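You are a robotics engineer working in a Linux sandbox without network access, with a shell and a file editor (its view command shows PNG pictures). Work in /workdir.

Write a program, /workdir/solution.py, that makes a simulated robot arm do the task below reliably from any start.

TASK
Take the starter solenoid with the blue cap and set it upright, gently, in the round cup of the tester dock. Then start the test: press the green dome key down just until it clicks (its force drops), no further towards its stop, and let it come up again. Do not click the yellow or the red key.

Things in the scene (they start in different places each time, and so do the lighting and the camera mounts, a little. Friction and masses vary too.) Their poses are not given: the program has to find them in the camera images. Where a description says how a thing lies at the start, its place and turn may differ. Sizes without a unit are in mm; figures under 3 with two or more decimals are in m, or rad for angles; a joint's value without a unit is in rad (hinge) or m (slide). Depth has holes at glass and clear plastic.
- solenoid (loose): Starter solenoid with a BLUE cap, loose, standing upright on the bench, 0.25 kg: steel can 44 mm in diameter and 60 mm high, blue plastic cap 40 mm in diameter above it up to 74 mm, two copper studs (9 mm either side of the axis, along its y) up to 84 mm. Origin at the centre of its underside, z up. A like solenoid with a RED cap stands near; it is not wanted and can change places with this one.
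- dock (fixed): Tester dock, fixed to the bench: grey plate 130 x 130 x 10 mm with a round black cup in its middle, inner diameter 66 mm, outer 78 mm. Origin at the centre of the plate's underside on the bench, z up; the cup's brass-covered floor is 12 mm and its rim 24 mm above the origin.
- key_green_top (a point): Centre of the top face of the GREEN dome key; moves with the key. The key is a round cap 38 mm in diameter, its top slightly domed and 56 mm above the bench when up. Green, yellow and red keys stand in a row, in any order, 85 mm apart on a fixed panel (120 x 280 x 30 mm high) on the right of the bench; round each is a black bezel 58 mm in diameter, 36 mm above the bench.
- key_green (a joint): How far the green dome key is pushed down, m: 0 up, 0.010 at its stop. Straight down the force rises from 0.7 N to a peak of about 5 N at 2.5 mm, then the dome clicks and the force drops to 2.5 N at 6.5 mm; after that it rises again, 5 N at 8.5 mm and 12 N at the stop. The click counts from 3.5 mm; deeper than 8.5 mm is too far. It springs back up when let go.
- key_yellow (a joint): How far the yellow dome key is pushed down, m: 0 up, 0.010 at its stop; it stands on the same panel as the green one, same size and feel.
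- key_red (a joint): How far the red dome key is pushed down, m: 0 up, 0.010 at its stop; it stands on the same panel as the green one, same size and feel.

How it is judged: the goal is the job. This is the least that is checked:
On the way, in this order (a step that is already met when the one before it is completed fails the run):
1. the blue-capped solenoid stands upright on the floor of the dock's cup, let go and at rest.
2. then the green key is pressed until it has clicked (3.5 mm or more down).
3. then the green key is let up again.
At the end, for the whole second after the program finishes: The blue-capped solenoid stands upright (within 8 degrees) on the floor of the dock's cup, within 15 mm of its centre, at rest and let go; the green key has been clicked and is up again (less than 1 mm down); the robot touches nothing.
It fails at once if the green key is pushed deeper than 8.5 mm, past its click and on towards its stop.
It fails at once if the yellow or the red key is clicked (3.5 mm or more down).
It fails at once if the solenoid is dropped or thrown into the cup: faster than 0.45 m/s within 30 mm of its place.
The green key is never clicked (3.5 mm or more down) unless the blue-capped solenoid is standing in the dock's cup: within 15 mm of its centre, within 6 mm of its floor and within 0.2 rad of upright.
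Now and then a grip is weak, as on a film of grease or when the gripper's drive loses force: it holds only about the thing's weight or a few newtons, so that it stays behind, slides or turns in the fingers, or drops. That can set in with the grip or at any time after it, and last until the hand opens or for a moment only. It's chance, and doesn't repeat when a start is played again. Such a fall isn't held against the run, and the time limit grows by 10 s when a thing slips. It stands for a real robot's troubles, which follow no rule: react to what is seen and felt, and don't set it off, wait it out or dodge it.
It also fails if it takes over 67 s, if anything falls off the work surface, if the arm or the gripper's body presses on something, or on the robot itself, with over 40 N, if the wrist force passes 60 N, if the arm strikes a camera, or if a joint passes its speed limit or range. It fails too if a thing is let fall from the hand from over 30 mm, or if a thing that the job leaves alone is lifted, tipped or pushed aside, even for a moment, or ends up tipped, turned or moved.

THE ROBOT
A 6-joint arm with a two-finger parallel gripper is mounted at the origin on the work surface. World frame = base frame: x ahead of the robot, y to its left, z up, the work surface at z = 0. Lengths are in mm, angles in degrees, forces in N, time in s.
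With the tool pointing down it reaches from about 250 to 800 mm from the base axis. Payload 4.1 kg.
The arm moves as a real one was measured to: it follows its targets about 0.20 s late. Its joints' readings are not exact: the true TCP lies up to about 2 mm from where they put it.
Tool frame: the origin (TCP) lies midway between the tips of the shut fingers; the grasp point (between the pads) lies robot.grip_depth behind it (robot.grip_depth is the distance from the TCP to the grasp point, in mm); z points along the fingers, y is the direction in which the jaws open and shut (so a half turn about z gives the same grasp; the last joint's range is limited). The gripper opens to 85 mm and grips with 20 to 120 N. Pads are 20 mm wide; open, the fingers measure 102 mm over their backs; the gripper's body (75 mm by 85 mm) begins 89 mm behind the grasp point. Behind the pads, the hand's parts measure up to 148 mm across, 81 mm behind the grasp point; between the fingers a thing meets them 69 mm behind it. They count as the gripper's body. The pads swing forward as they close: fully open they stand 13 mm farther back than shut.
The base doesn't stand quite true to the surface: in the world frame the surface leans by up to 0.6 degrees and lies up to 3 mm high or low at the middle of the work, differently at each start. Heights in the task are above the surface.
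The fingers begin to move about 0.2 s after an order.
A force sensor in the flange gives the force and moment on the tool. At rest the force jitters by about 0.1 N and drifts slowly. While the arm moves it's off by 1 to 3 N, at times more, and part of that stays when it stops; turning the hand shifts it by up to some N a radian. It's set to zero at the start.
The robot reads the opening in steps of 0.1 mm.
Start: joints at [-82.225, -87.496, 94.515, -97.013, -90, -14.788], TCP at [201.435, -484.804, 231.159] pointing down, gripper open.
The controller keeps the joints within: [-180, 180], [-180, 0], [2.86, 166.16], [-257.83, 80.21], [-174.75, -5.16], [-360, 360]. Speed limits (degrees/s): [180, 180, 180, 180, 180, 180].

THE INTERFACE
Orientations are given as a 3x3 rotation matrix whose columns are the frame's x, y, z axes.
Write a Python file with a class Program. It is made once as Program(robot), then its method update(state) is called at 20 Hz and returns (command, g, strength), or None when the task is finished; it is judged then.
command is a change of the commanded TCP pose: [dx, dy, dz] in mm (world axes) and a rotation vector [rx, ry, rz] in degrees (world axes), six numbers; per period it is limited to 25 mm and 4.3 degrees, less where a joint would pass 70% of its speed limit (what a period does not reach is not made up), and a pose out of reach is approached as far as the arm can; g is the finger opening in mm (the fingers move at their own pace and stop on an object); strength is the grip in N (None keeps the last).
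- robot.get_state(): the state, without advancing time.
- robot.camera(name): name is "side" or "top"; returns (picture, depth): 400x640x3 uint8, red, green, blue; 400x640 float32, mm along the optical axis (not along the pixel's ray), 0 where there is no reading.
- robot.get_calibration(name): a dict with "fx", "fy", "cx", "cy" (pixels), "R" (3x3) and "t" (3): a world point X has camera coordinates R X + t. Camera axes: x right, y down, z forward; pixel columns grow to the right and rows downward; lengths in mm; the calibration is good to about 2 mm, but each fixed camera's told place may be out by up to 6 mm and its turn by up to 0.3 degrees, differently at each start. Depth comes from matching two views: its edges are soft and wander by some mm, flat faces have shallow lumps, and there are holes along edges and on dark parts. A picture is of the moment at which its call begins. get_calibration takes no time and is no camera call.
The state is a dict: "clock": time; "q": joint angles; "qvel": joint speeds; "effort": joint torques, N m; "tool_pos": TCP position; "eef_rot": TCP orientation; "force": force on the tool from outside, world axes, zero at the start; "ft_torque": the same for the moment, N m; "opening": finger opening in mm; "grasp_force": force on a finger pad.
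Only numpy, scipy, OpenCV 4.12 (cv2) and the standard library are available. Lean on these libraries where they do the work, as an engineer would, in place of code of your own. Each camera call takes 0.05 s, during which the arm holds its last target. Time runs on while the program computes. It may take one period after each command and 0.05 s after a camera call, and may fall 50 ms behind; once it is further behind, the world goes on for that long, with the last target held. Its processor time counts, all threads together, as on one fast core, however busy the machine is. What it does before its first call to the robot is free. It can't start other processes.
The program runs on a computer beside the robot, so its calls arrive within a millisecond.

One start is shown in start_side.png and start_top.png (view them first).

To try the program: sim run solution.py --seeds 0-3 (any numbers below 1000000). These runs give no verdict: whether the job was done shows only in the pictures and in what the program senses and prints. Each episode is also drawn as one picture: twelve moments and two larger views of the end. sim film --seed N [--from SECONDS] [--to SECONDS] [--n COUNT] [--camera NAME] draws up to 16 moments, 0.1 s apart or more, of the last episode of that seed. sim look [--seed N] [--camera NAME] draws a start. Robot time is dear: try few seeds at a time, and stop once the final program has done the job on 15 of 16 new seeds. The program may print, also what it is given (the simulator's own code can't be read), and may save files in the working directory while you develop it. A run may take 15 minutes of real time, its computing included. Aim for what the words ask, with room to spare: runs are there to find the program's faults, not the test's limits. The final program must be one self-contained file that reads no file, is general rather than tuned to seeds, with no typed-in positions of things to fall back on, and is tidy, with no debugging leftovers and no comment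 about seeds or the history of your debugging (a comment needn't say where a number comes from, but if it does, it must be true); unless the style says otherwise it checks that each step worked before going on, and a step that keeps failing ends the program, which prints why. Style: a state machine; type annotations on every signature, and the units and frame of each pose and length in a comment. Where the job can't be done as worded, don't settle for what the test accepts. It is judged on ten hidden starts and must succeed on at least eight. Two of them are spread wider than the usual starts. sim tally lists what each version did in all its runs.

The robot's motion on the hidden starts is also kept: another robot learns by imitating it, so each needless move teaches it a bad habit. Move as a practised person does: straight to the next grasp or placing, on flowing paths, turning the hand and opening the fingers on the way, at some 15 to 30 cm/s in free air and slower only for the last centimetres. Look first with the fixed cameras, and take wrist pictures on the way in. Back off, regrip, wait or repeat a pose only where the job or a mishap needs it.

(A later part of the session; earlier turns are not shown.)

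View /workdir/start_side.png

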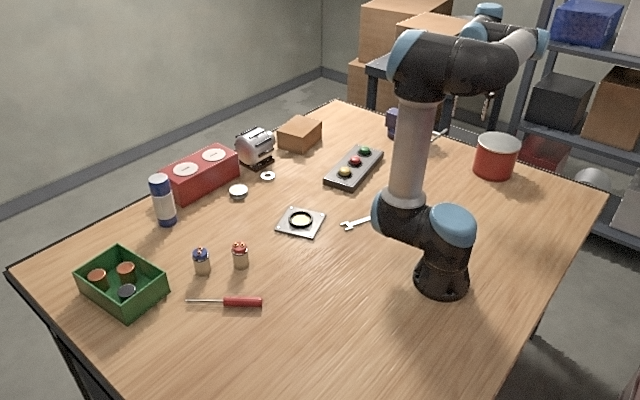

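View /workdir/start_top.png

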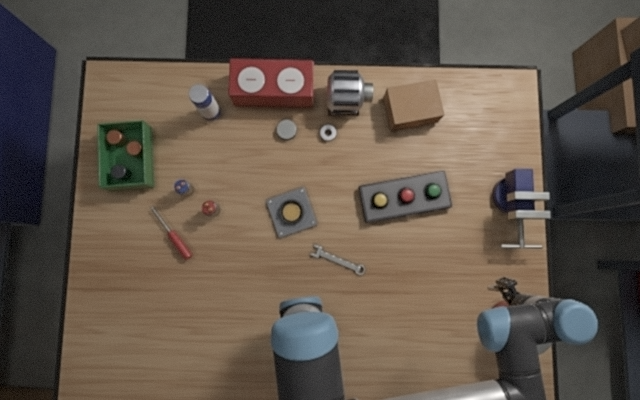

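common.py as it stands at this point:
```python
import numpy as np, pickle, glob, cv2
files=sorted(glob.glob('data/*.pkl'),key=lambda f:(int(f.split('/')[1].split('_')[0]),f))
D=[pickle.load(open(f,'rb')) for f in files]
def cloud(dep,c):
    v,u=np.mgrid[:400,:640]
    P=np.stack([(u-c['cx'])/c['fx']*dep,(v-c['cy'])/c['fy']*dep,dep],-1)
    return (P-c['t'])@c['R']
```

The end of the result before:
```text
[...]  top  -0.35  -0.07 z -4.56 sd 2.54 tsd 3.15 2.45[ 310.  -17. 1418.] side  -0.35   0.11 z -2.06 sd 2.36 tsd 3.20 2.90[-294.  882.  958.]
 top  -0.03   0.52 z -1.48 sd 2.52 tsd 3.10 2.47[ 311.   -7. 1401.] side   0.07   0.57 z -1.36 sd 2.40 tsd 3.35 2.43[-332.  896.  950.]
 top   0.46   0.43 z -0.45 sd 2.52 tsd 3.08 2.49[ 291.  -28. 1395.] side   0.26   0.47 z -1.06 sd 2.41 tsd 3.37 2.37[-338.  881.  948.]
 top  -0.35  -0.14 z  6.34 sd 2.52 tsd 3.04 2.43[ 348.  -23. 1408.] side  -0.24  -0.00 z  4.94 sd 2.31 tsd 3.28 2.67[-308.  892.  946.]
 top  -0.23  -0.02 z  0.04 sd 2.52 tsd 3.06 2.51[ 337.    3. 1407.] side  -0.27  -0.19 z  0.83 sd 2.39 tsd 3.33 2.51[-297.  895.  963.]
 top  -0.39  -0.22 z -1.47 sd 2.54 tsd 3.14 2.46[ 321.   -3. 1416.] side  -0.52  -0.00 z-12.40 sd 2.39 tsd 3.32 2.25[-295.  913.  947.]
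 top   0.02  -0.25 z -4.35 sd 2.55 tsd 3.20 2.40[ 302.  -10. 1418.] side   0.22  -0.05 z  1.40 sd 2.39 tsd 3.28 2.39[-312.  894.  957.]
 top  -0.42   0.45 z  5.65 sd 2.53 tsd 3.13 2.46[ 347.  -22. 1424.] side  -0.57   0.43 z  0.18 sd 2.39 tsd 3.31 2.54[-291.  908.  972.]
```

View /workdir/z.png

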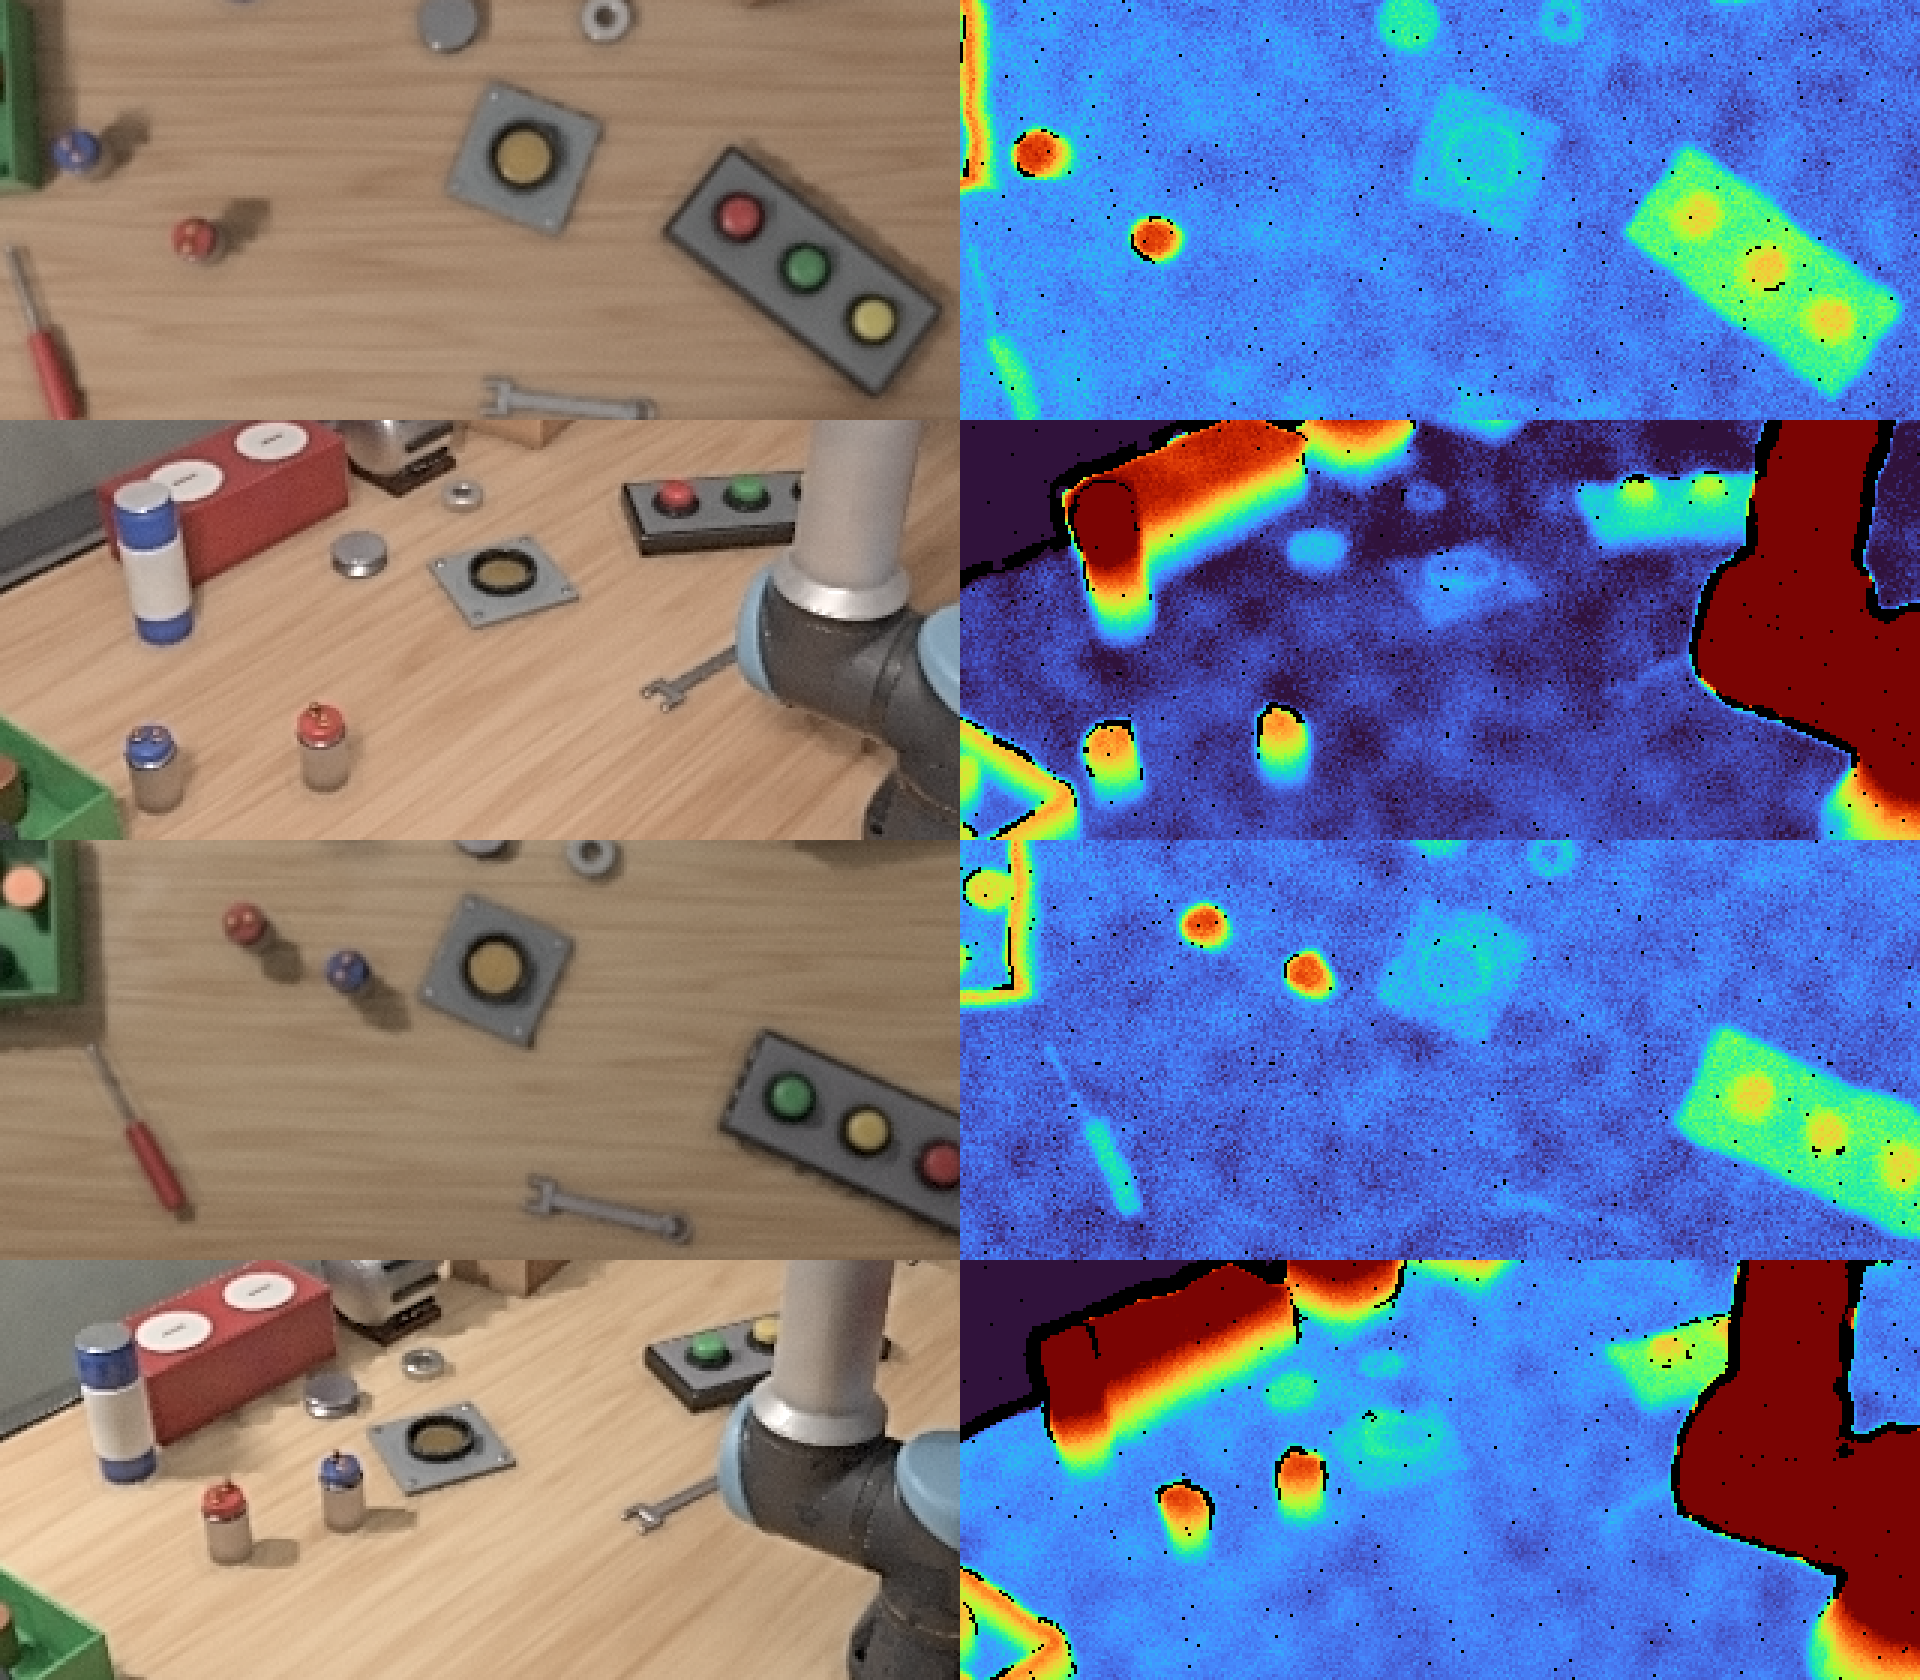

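```bash
cd /workdir; cat > v3.py <<'E'
from common import *
from scipy.optimize import least_squares
def prep(d,n):
    c=d[n+'c']; im=np.mean([f[0] for f in d[n]],0); ds=np.array([f[1] for f in d[n]]); k=(ds>0).sum(0); dep=ds.sum(0)/np.maximum(k,1)
    W=cloud(dep,c); m=(dep>0)&(abs(W[...,2])<20)&(W[...,0]>150)&(W[...,0]<750)&(abs(W[...,1])<550); P=W[m]
    A=np.c_[P[:,:2],np.ones(len(P))]
    for t in(20,8,4,4):
      k=np.ones(len(P),bool) if t==20 else abs(A@p-P[:,2])<t
      p=np.linalg.lstsq(A[k],P[k,2],rcond=None)[0]
    H=W[...,2]-W[...,:2]@p[:2]-p[2]; H[dep==0]=np.nan
    return im,dep,W,H,p,c
def hit(c,p,u,v,h):
    o=-c['R'].T@c['t']; r=c['R'].T@np.array([(u-c['cx'])/c['fx'],(v-c['cy'])/c['fy'],1]); n=np.array([-p[0],-p[1],1])
    s=(h+p[2]-n@o)/(n@r); return o+s*r,s
tiles=[]
for d in D:
  out={}
  for n in('top','side'):
    im,dep,W,H,p,c=prep(d,n)
    b=(im[...,2]-np.maximum(im[...,0],im[...,1]))/(im.max(-1)+10)
    k,L,S,C=cv2.connectedComponentsWithStats((b>0.08).astype(np.uint8))
    for i in range(1,k):
      m=L==i
      if S[i,4]<30 or S[i,4]>600: continue
      h=np.nanmedian(H[m]); xy=np.median(W[m],0)
      if 55<h<90 and 200<np.hypot(*xy[:2])<850 and xy[1]>0:
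        hull=cv2.convexHull(np.argwhere(m)[:,::-1].astype(np.int32)); M=cv2.moments(hull); u,v=M['m10']/M['m00'],M['m01']/M['m00']
        X,s=hit(c,p,u,v,67); out[n]=X
        print(n,S[i,4],'h %.1f b %.2f'%(h,np.median(b[m])),X.round(1),'dd %.1f'%(s-np.median(dep[m&(dep>0)])),end=' | ')
        t=im[int(v)-14:int(v)+14,int(u)-14:int(u)+14,::-1].astype(np.uint8); t=cv2.resize(t,None,fx=8,fy=8,interpolation=0)
        cv2.polylines(t,[((hull-[int(u)-14,int(v)-14])*8+4).astype(np.int32)],True,(0,255,0)); tiles.append(t)
    if n=='side':
      r=np.hypot(W[...,0],W[...,1]); s=''
      for lo,hi in((25,50),(50,85)):
        P=W[(r<90)&(H>lo)&(H<hi)][:,:2]
        f=least_squares(lambda x:np.hypot(*(P-x[:2]).T)-x[2],[0,0,60],loss='soft_l1'); s+=str(f.x.round(1))
      print('\n    diff',(out['side']-out['top']).round(1),'base',s)
cv2.imwrite('z.png',np.vstack([np.hstack(tiles[i:i+8]) for i in range(0,24,8)]))
im,dep,W,H,p,c=prep(D[2],'side');r=np.hypot(W[...,0],W[...,1])
for h in range(0,200,10):
    m=(r<90)&(abs(H-h-5)<5)&(W[...,1]>10)&(W[...,0]<0); print(h,m.sum(),np.percentile(r[m],[10,50,90]).round(1) if m.any() else '')
E
python3 v3.py
```

View /workdir/z.png

```text
top 107 h 72.3 b 0.19 [565.  445.8  73.6] dd 5.3 | side 103 h 71.6 b 0.28 [555.5 446.1  60.2] dd 6.5 | 
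    diff [ -9.5   0.4 -13.3] base [-1.3 -2.7 68. ][-1.3 -3.6 60.3]
top 100 h 72.4 b 0.21 [447.3 417.3  65.6] dd 4.5 | side 125 h 71.2 b 0.27 [450.1 408.1  58.9] dd 6.8 | 
    diff [ 2.8 -9.2 -6.6] base [ 1.  -1.2 66.6][ 1.  -0.8 58.1]
top 47 h 71.8 b 0.22 [409.  345.6  67.7] dd 4.3 | side 77 h 69.8 b 0.21 [416.1 358.3  70.2] dd 7.6 | 
    diff [ 7.1 12.7  2.5] base [ 8.9  9.9 67. ][10.2  7.6 59.6]
top 44 h 73.2 b 0.19 [556.5 191.4  67.1] dd 6.3 | side 62 h 72.5 b 0.18 [554.9 209.7  71.6] dd 10.9 | 
    diff [-1.6 18.4  4.5] base [-1.5  5.1 69.2][-2.3  5.7 60. ]
top 94 h 71.2 b 0.19 [399.4 436.6  62.3] dd 4.7 | side 100 h 72.3 b 0.23 [394.  441.4  66.3] dd 8.6 | 
    diff [-5.4  4.8  3.9] base [ 1.2  3.9 66.8][ 1.7  4.  59.5]
top 92 h 70.8 b 0.20 [605.4 294.9  68. ] dd 4.1 | side 84 h 70.0 b 0.27 [601.3 303.5  68.9] dd 5.5 | 
    diff [-4.1  8.6  0.9] base [ 4.3 -1.3 71.1][ 4.3 -2.3 64.1]
top 87 h 72.0 b 0.20 [354.5 289.1  67.6] dd 5.0 | side 88 h 69.6 b 0.21 [358.6 296.2  67.7] dd 9.6 | 
    diff [4.  7.1 0.1] base [ 3.3  3.7 67.2][ 3.7  3.4 59.4]
top 44 h 68.5 b 0.21 [368.1 345.3  73.3] dd 1.5 | side 119 h 70.4 b 0.26 [372.5 361.5  72.5] dd 7.7 | 
    diff [ 4.4 16.2 -0.8] base [ 1.3  0.6 68. ][ 1.   2.9 58.7]
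top 42 h 68.6 b 0.20 [436.  247.7  67. ] dd 1.6 | top 42 h 73.1 b 0.21 [415.  251.8  67.1] dd 5.9 | side 48 h 71.8 b 0.16 [412.2 245.   67.3] dd 9.5 | 
    diff [-2.9 -6.8  0.1] base [-2.9 -5.  67.1][-3.6 -4.4 58.3]
top 63 h 73.2 b 0.17 [635.  273.6  63.4] dd 7.2 | side 50 h 71.7 b 0.18 [622.3 284.7  53.5] dd 7.5 | 
    diff [-12.7  11.2 -10. ] base [ 4.5  5.7 69.3][ 4.9  5.8 60.6]
top 73 h 70.3 b 0.19 [491.  274.4  61.3] dd 3.4 | 
Traceback (most recent call last):
  File "/workdir/v3.py", line 37, in <module>
    print('\n    diff',(out['side']-out['top']).round(1),'base',s)
                        ~~~^^^^^^^^
KeyError: 'side'
```

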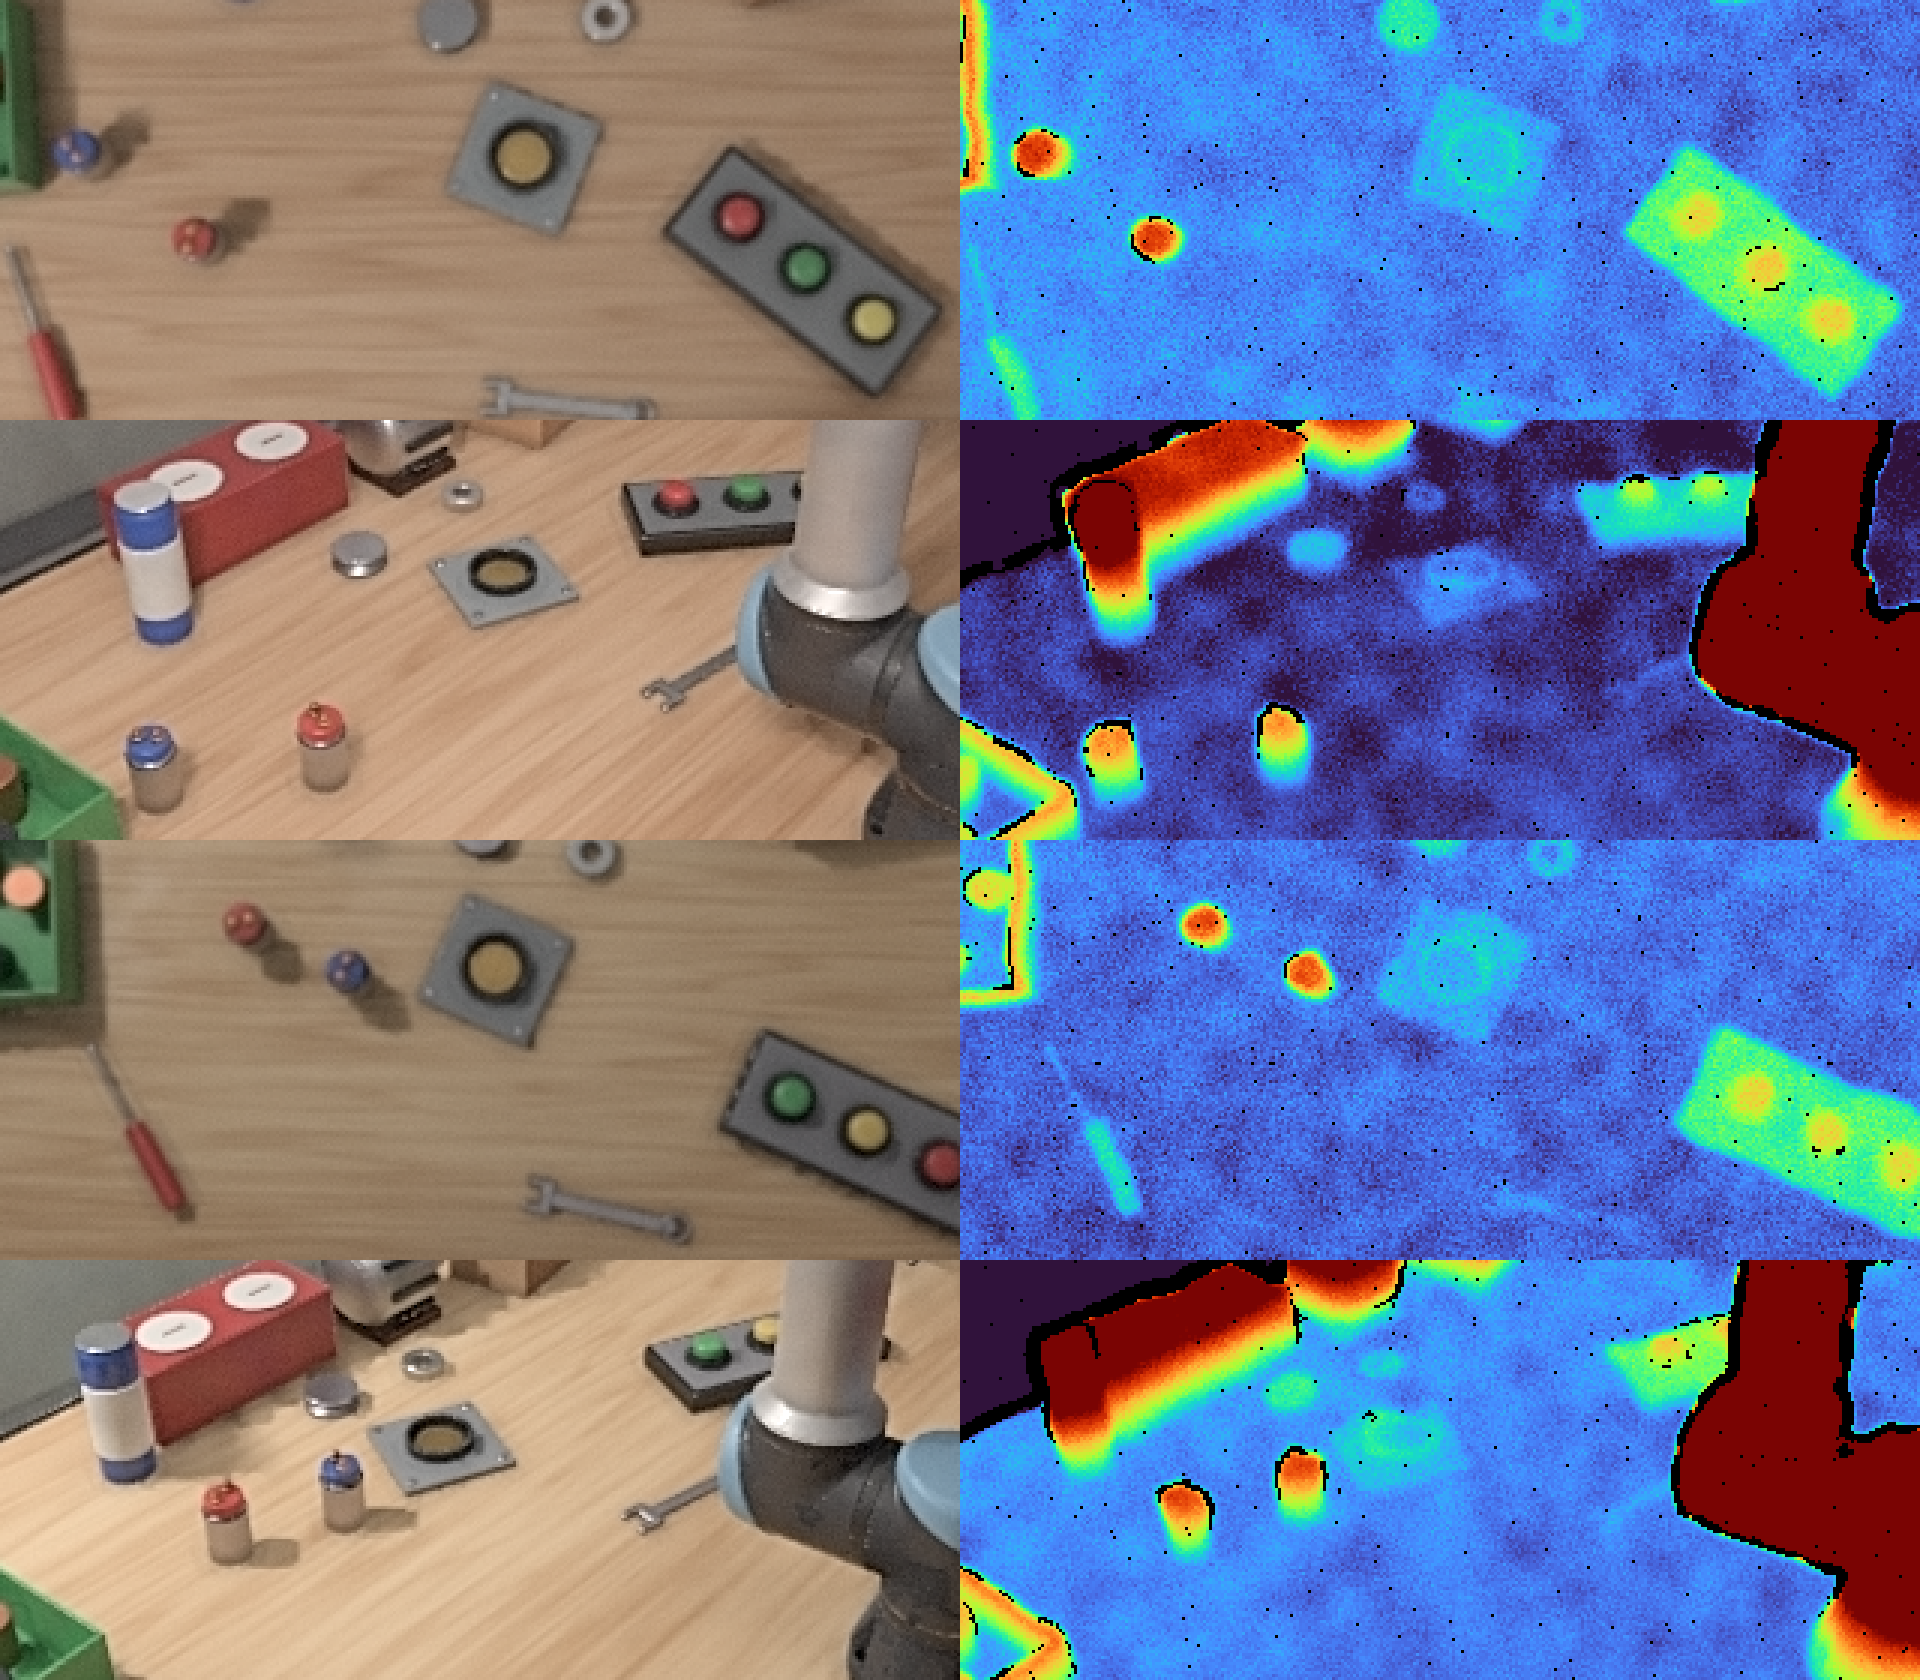

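```bash
cd /workdir; python3 - <<'E'
s=open('v3.py').read()
s=s.replace("b=(im[...,2]-np.maximum(im[...,0],im[...,1]))/(im.max(-1)+10)","g=cv2.GaussianBlur(im,(0,0),0.7); b=(g[...,2]-np.maximum(g[...,0],g[...,1]))/(g.max(-1)+10)")
s=s.replace("(b>0.08).astype(np.uint8)","cv2.morphologyEx((b>0.0).astype(np.uint8)*(H>40),cv2.MORPH_CLOSE,np.ones((3,3)))")
s=s.replace("if 55<h<90 and","if np.median(b[m])>.05 and 55<h<90 and")
open('v3.py','w').write(s)
E
python3 v3.py
```

View /workdir/z.png

```text
top 138 h 72.7 b 0.14 [564.3 444.1  73.5] dd 5.6 | side 130 h 70.6 b 0.24 [555.8 446.2  60.2] dd 5.4 | 
    diff [ -8.6   2.2 -13.3] base [-1.3 -2.7 68. ][-1.3 -3.6 60.3]
top 123 h 72.3 b 0.17 [447.5 417.8  65.6] dd 4.4 | side 147 h 71.1 b 0.24 [450.  408.1  58.9] dd 6.6 | 
    diff [ 2.5 -9.7 -6.6] base [ 1.  -1.2 66.6][ 1.  -0.8 58.1]
top 107 h 73.8 b 0.12 [418.3 347.6  67.8] dd 6.8 | side 97 h 69.6 b 0.15 [416.4 358.6  70.2] dd 7.2 | 
    diff [-1.9 11.   2.4] base [ 8.9  9.9 67. ][10.2  7.6 59.6]
top 84 h 74.0 b 0.11 [558.5 199.1  67.1] dd 7.7 | side 79 h 72.3 b 0.13 [555.8 209.7  71.6] dd 11.5 | 
    diff [-2.6 10.6  4.5] base [-1.5  5.1 69.2][-2.3  5.7 60. ]
top 128 h 72.2 b 0.14 [399.5 436.   62.3] dd 5.5 | side 121 h 72.1 b 0.18 [394.3 441.3  66.3] dd 8.0 | 
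    diff [-5.2  5.3  3.9] base [ 1.2  3.9 66.8][ 1.7  4.  59.5]
top 119 h 70.9 b 0.16 [604.9 295.3  68. ] dd 4.0 | side 102 h 69.7 b 0.23 [601.2 302.8  68.9] dd 4.3 | 
    diff [-3.7  7.5  0.9] base [ 4.3 -1.3 71.1][ 4.3 -2.3 64.1]
top 124 h 72.0 b 0.13 [354.1 288.3  67.6] dd 5.0 | side 115 h 70.0 b 0.13 [358.2 296.6  67.7] dd 8.9 | 
    diff [4.1 8.4 0.1] base [ 3.3  3.7 67.2][ 3.7  3.4 59.4]
top 93 h 70.7 b 0.12 [369.3 353.   73.3] dd 3.8 | side 143 h 70.0 b 0.21 [372.4 361.9  72.5] dd 7.1 | 
    diff [ 3.   8.9 -0.8] base [ 1.3  0.6 68. ][ 1.   2.9 58.7]
top 117 h 72.6 b 0.12 [424.3 248.   67.1] dd 6.3 | side 69 h 70.7 b 0.12 [412.6 245.9  67.2] dd 8.0 | 
    diff [-11.8  -2.1   0.2] base [-2.9 -5.  67.1][-3.6 -4.4 58.3]
top 94 h 73.1 b 0.12 [634.8 273.9  63.4] dd 6.9 | side 67 h 71.2 b 0.14 [623.2 285.9  53.5] dd 7.3 | 
    diff [-11.6  12.  -10. ] base [ 4.5  5.7 69.3][ 4.9  5.8 60.6]
top 96 h 70.4 b 0.14 [490.6 273.5  61.3] dd 3.5 | 
Traceback (most recent call last):
  File "/workdir/v3.py", line 37, in <module>
    print('\n    diff',(out['side']-out['top']).round(1),'base',s)
                        ~~~^^^^^^^^
KeyError: 'side'
```

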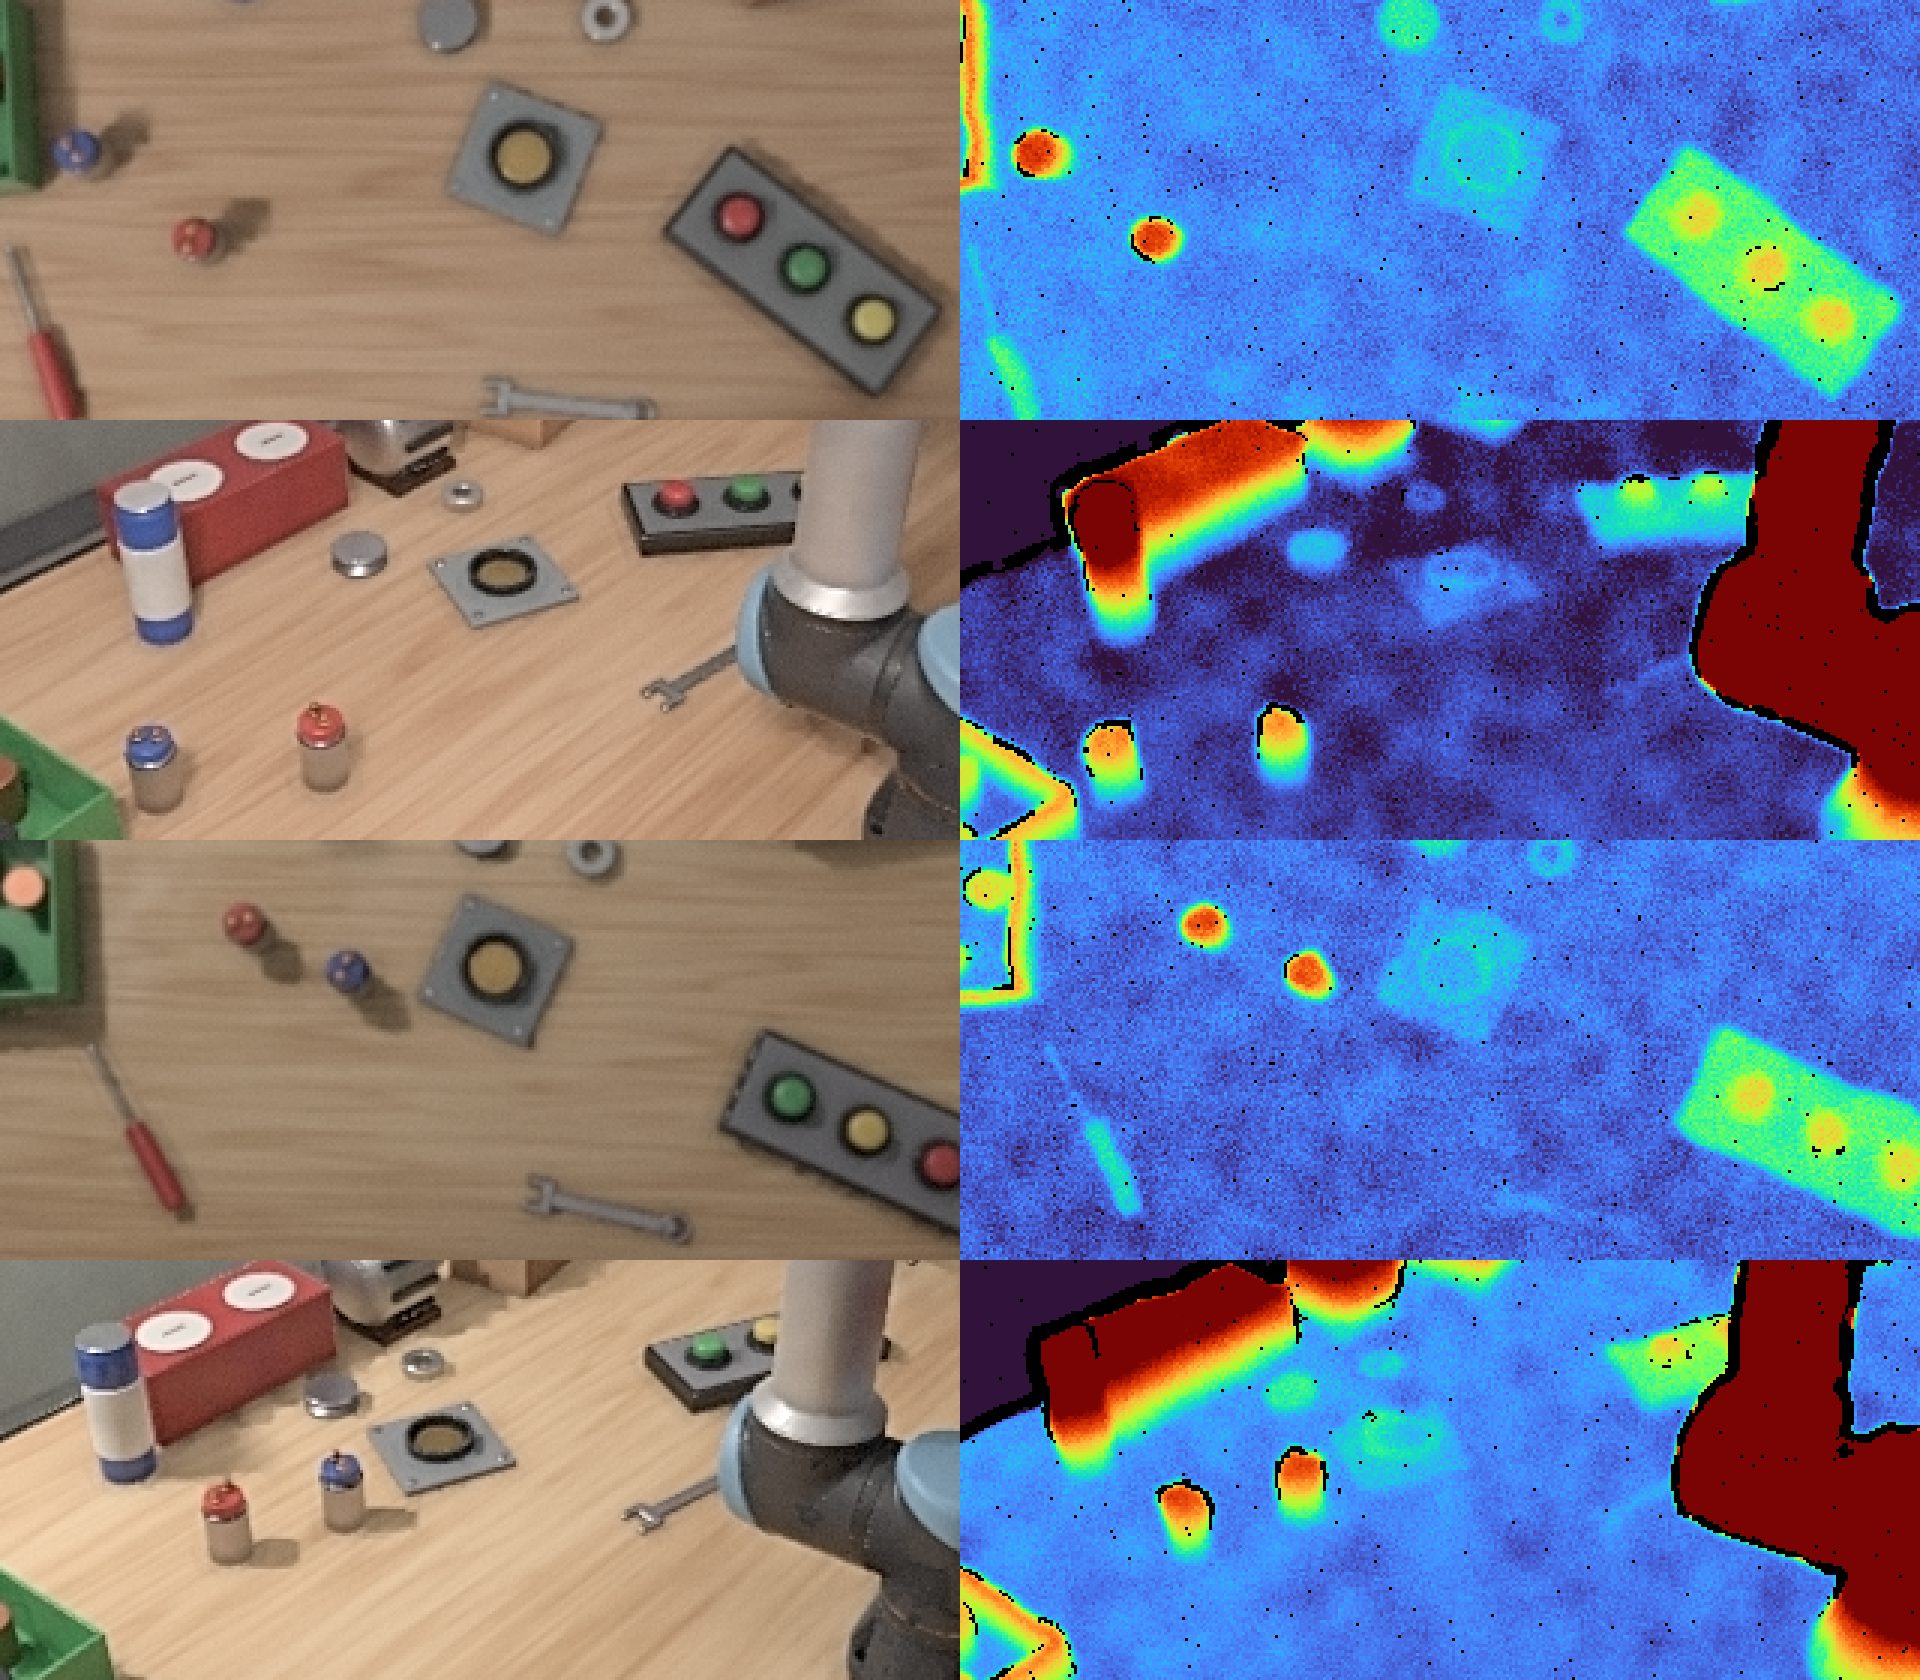

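```bash
cd /workdir; cat > v4.py <<'E'
exec(open('v3.py').read().split('tiles=[]')[0])
T=[];B=[]
for d in D:
  for n in('top','side'):
    im,dep,W,H,p,c=prep(d,n)
    g=cv2.GaussianBlur(im,(0,0),0.7); b=np.log((g[...,2]+5)/(g[...,0]+5))
    if n=='top':
      s=cv2.blur(np.where((H>55)&(H<90)&(W[...,1]>100)&(W[...,1]<520)&(W[...,0]<700)&(W[...,0]>250),b,-1),(9,9)); v,u=np.unravel_index(s.argmax(),s.shape); X=W[v,u]
    else:
      q=c['R']@X+c['t'];u=int(q[0]/q[2]*c['fx']+c['cx']);v=int(q[1]/q[2]*c['fy']+c['cy'])+3
    cut=lambda a:cv2.resize(a[v-16:v+16,u-16:u+16],None,fx=5,fy=5,interpolation=0)
    T.append(np.vstack([cut(im[...,::-1].astype(np.uint8)),cut(cv2.applyColorMap(np.clip((b+.8)*160,0,255).astype(np.uint8),cv2.COLORMAP_TURBO))]))
    print(n,np.median(b[abs(H)<4]).round(2),np.percentile(b[v-9:v+9,u-9:u+9],90).round(2),end=' ')
  print()
cv2.imwrite('caps.png',np.vstack([np.hstack(T[0::2]),np.hstack(T[1::2])]))
E
python3 v4.py
```

View /workdir/caps.png

```text
top -0.39 0.29 side -0.41 0.24 
top -0.39 0.3 side -0.4 0.5 
top -0.4 0.19 side -0.43 0.25 
top -0.38 0.17 side -0.38 0.16 
top -0.4 0.27 side -0.41 0.31 
top -0.34 0.28 side -0.37 0.39 
top -0.41 0.26 side -0.39 0.28 
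top -0.37 0.17 side -0.41 0.4 
top -0.39 0.25 side -0.39 0.13 
top -0.4 0.17 side -0.42 0.14 
top -0.42 0.21 side -0.42 0.01 
top -0.4 0.14 side -0.41 0.16
```

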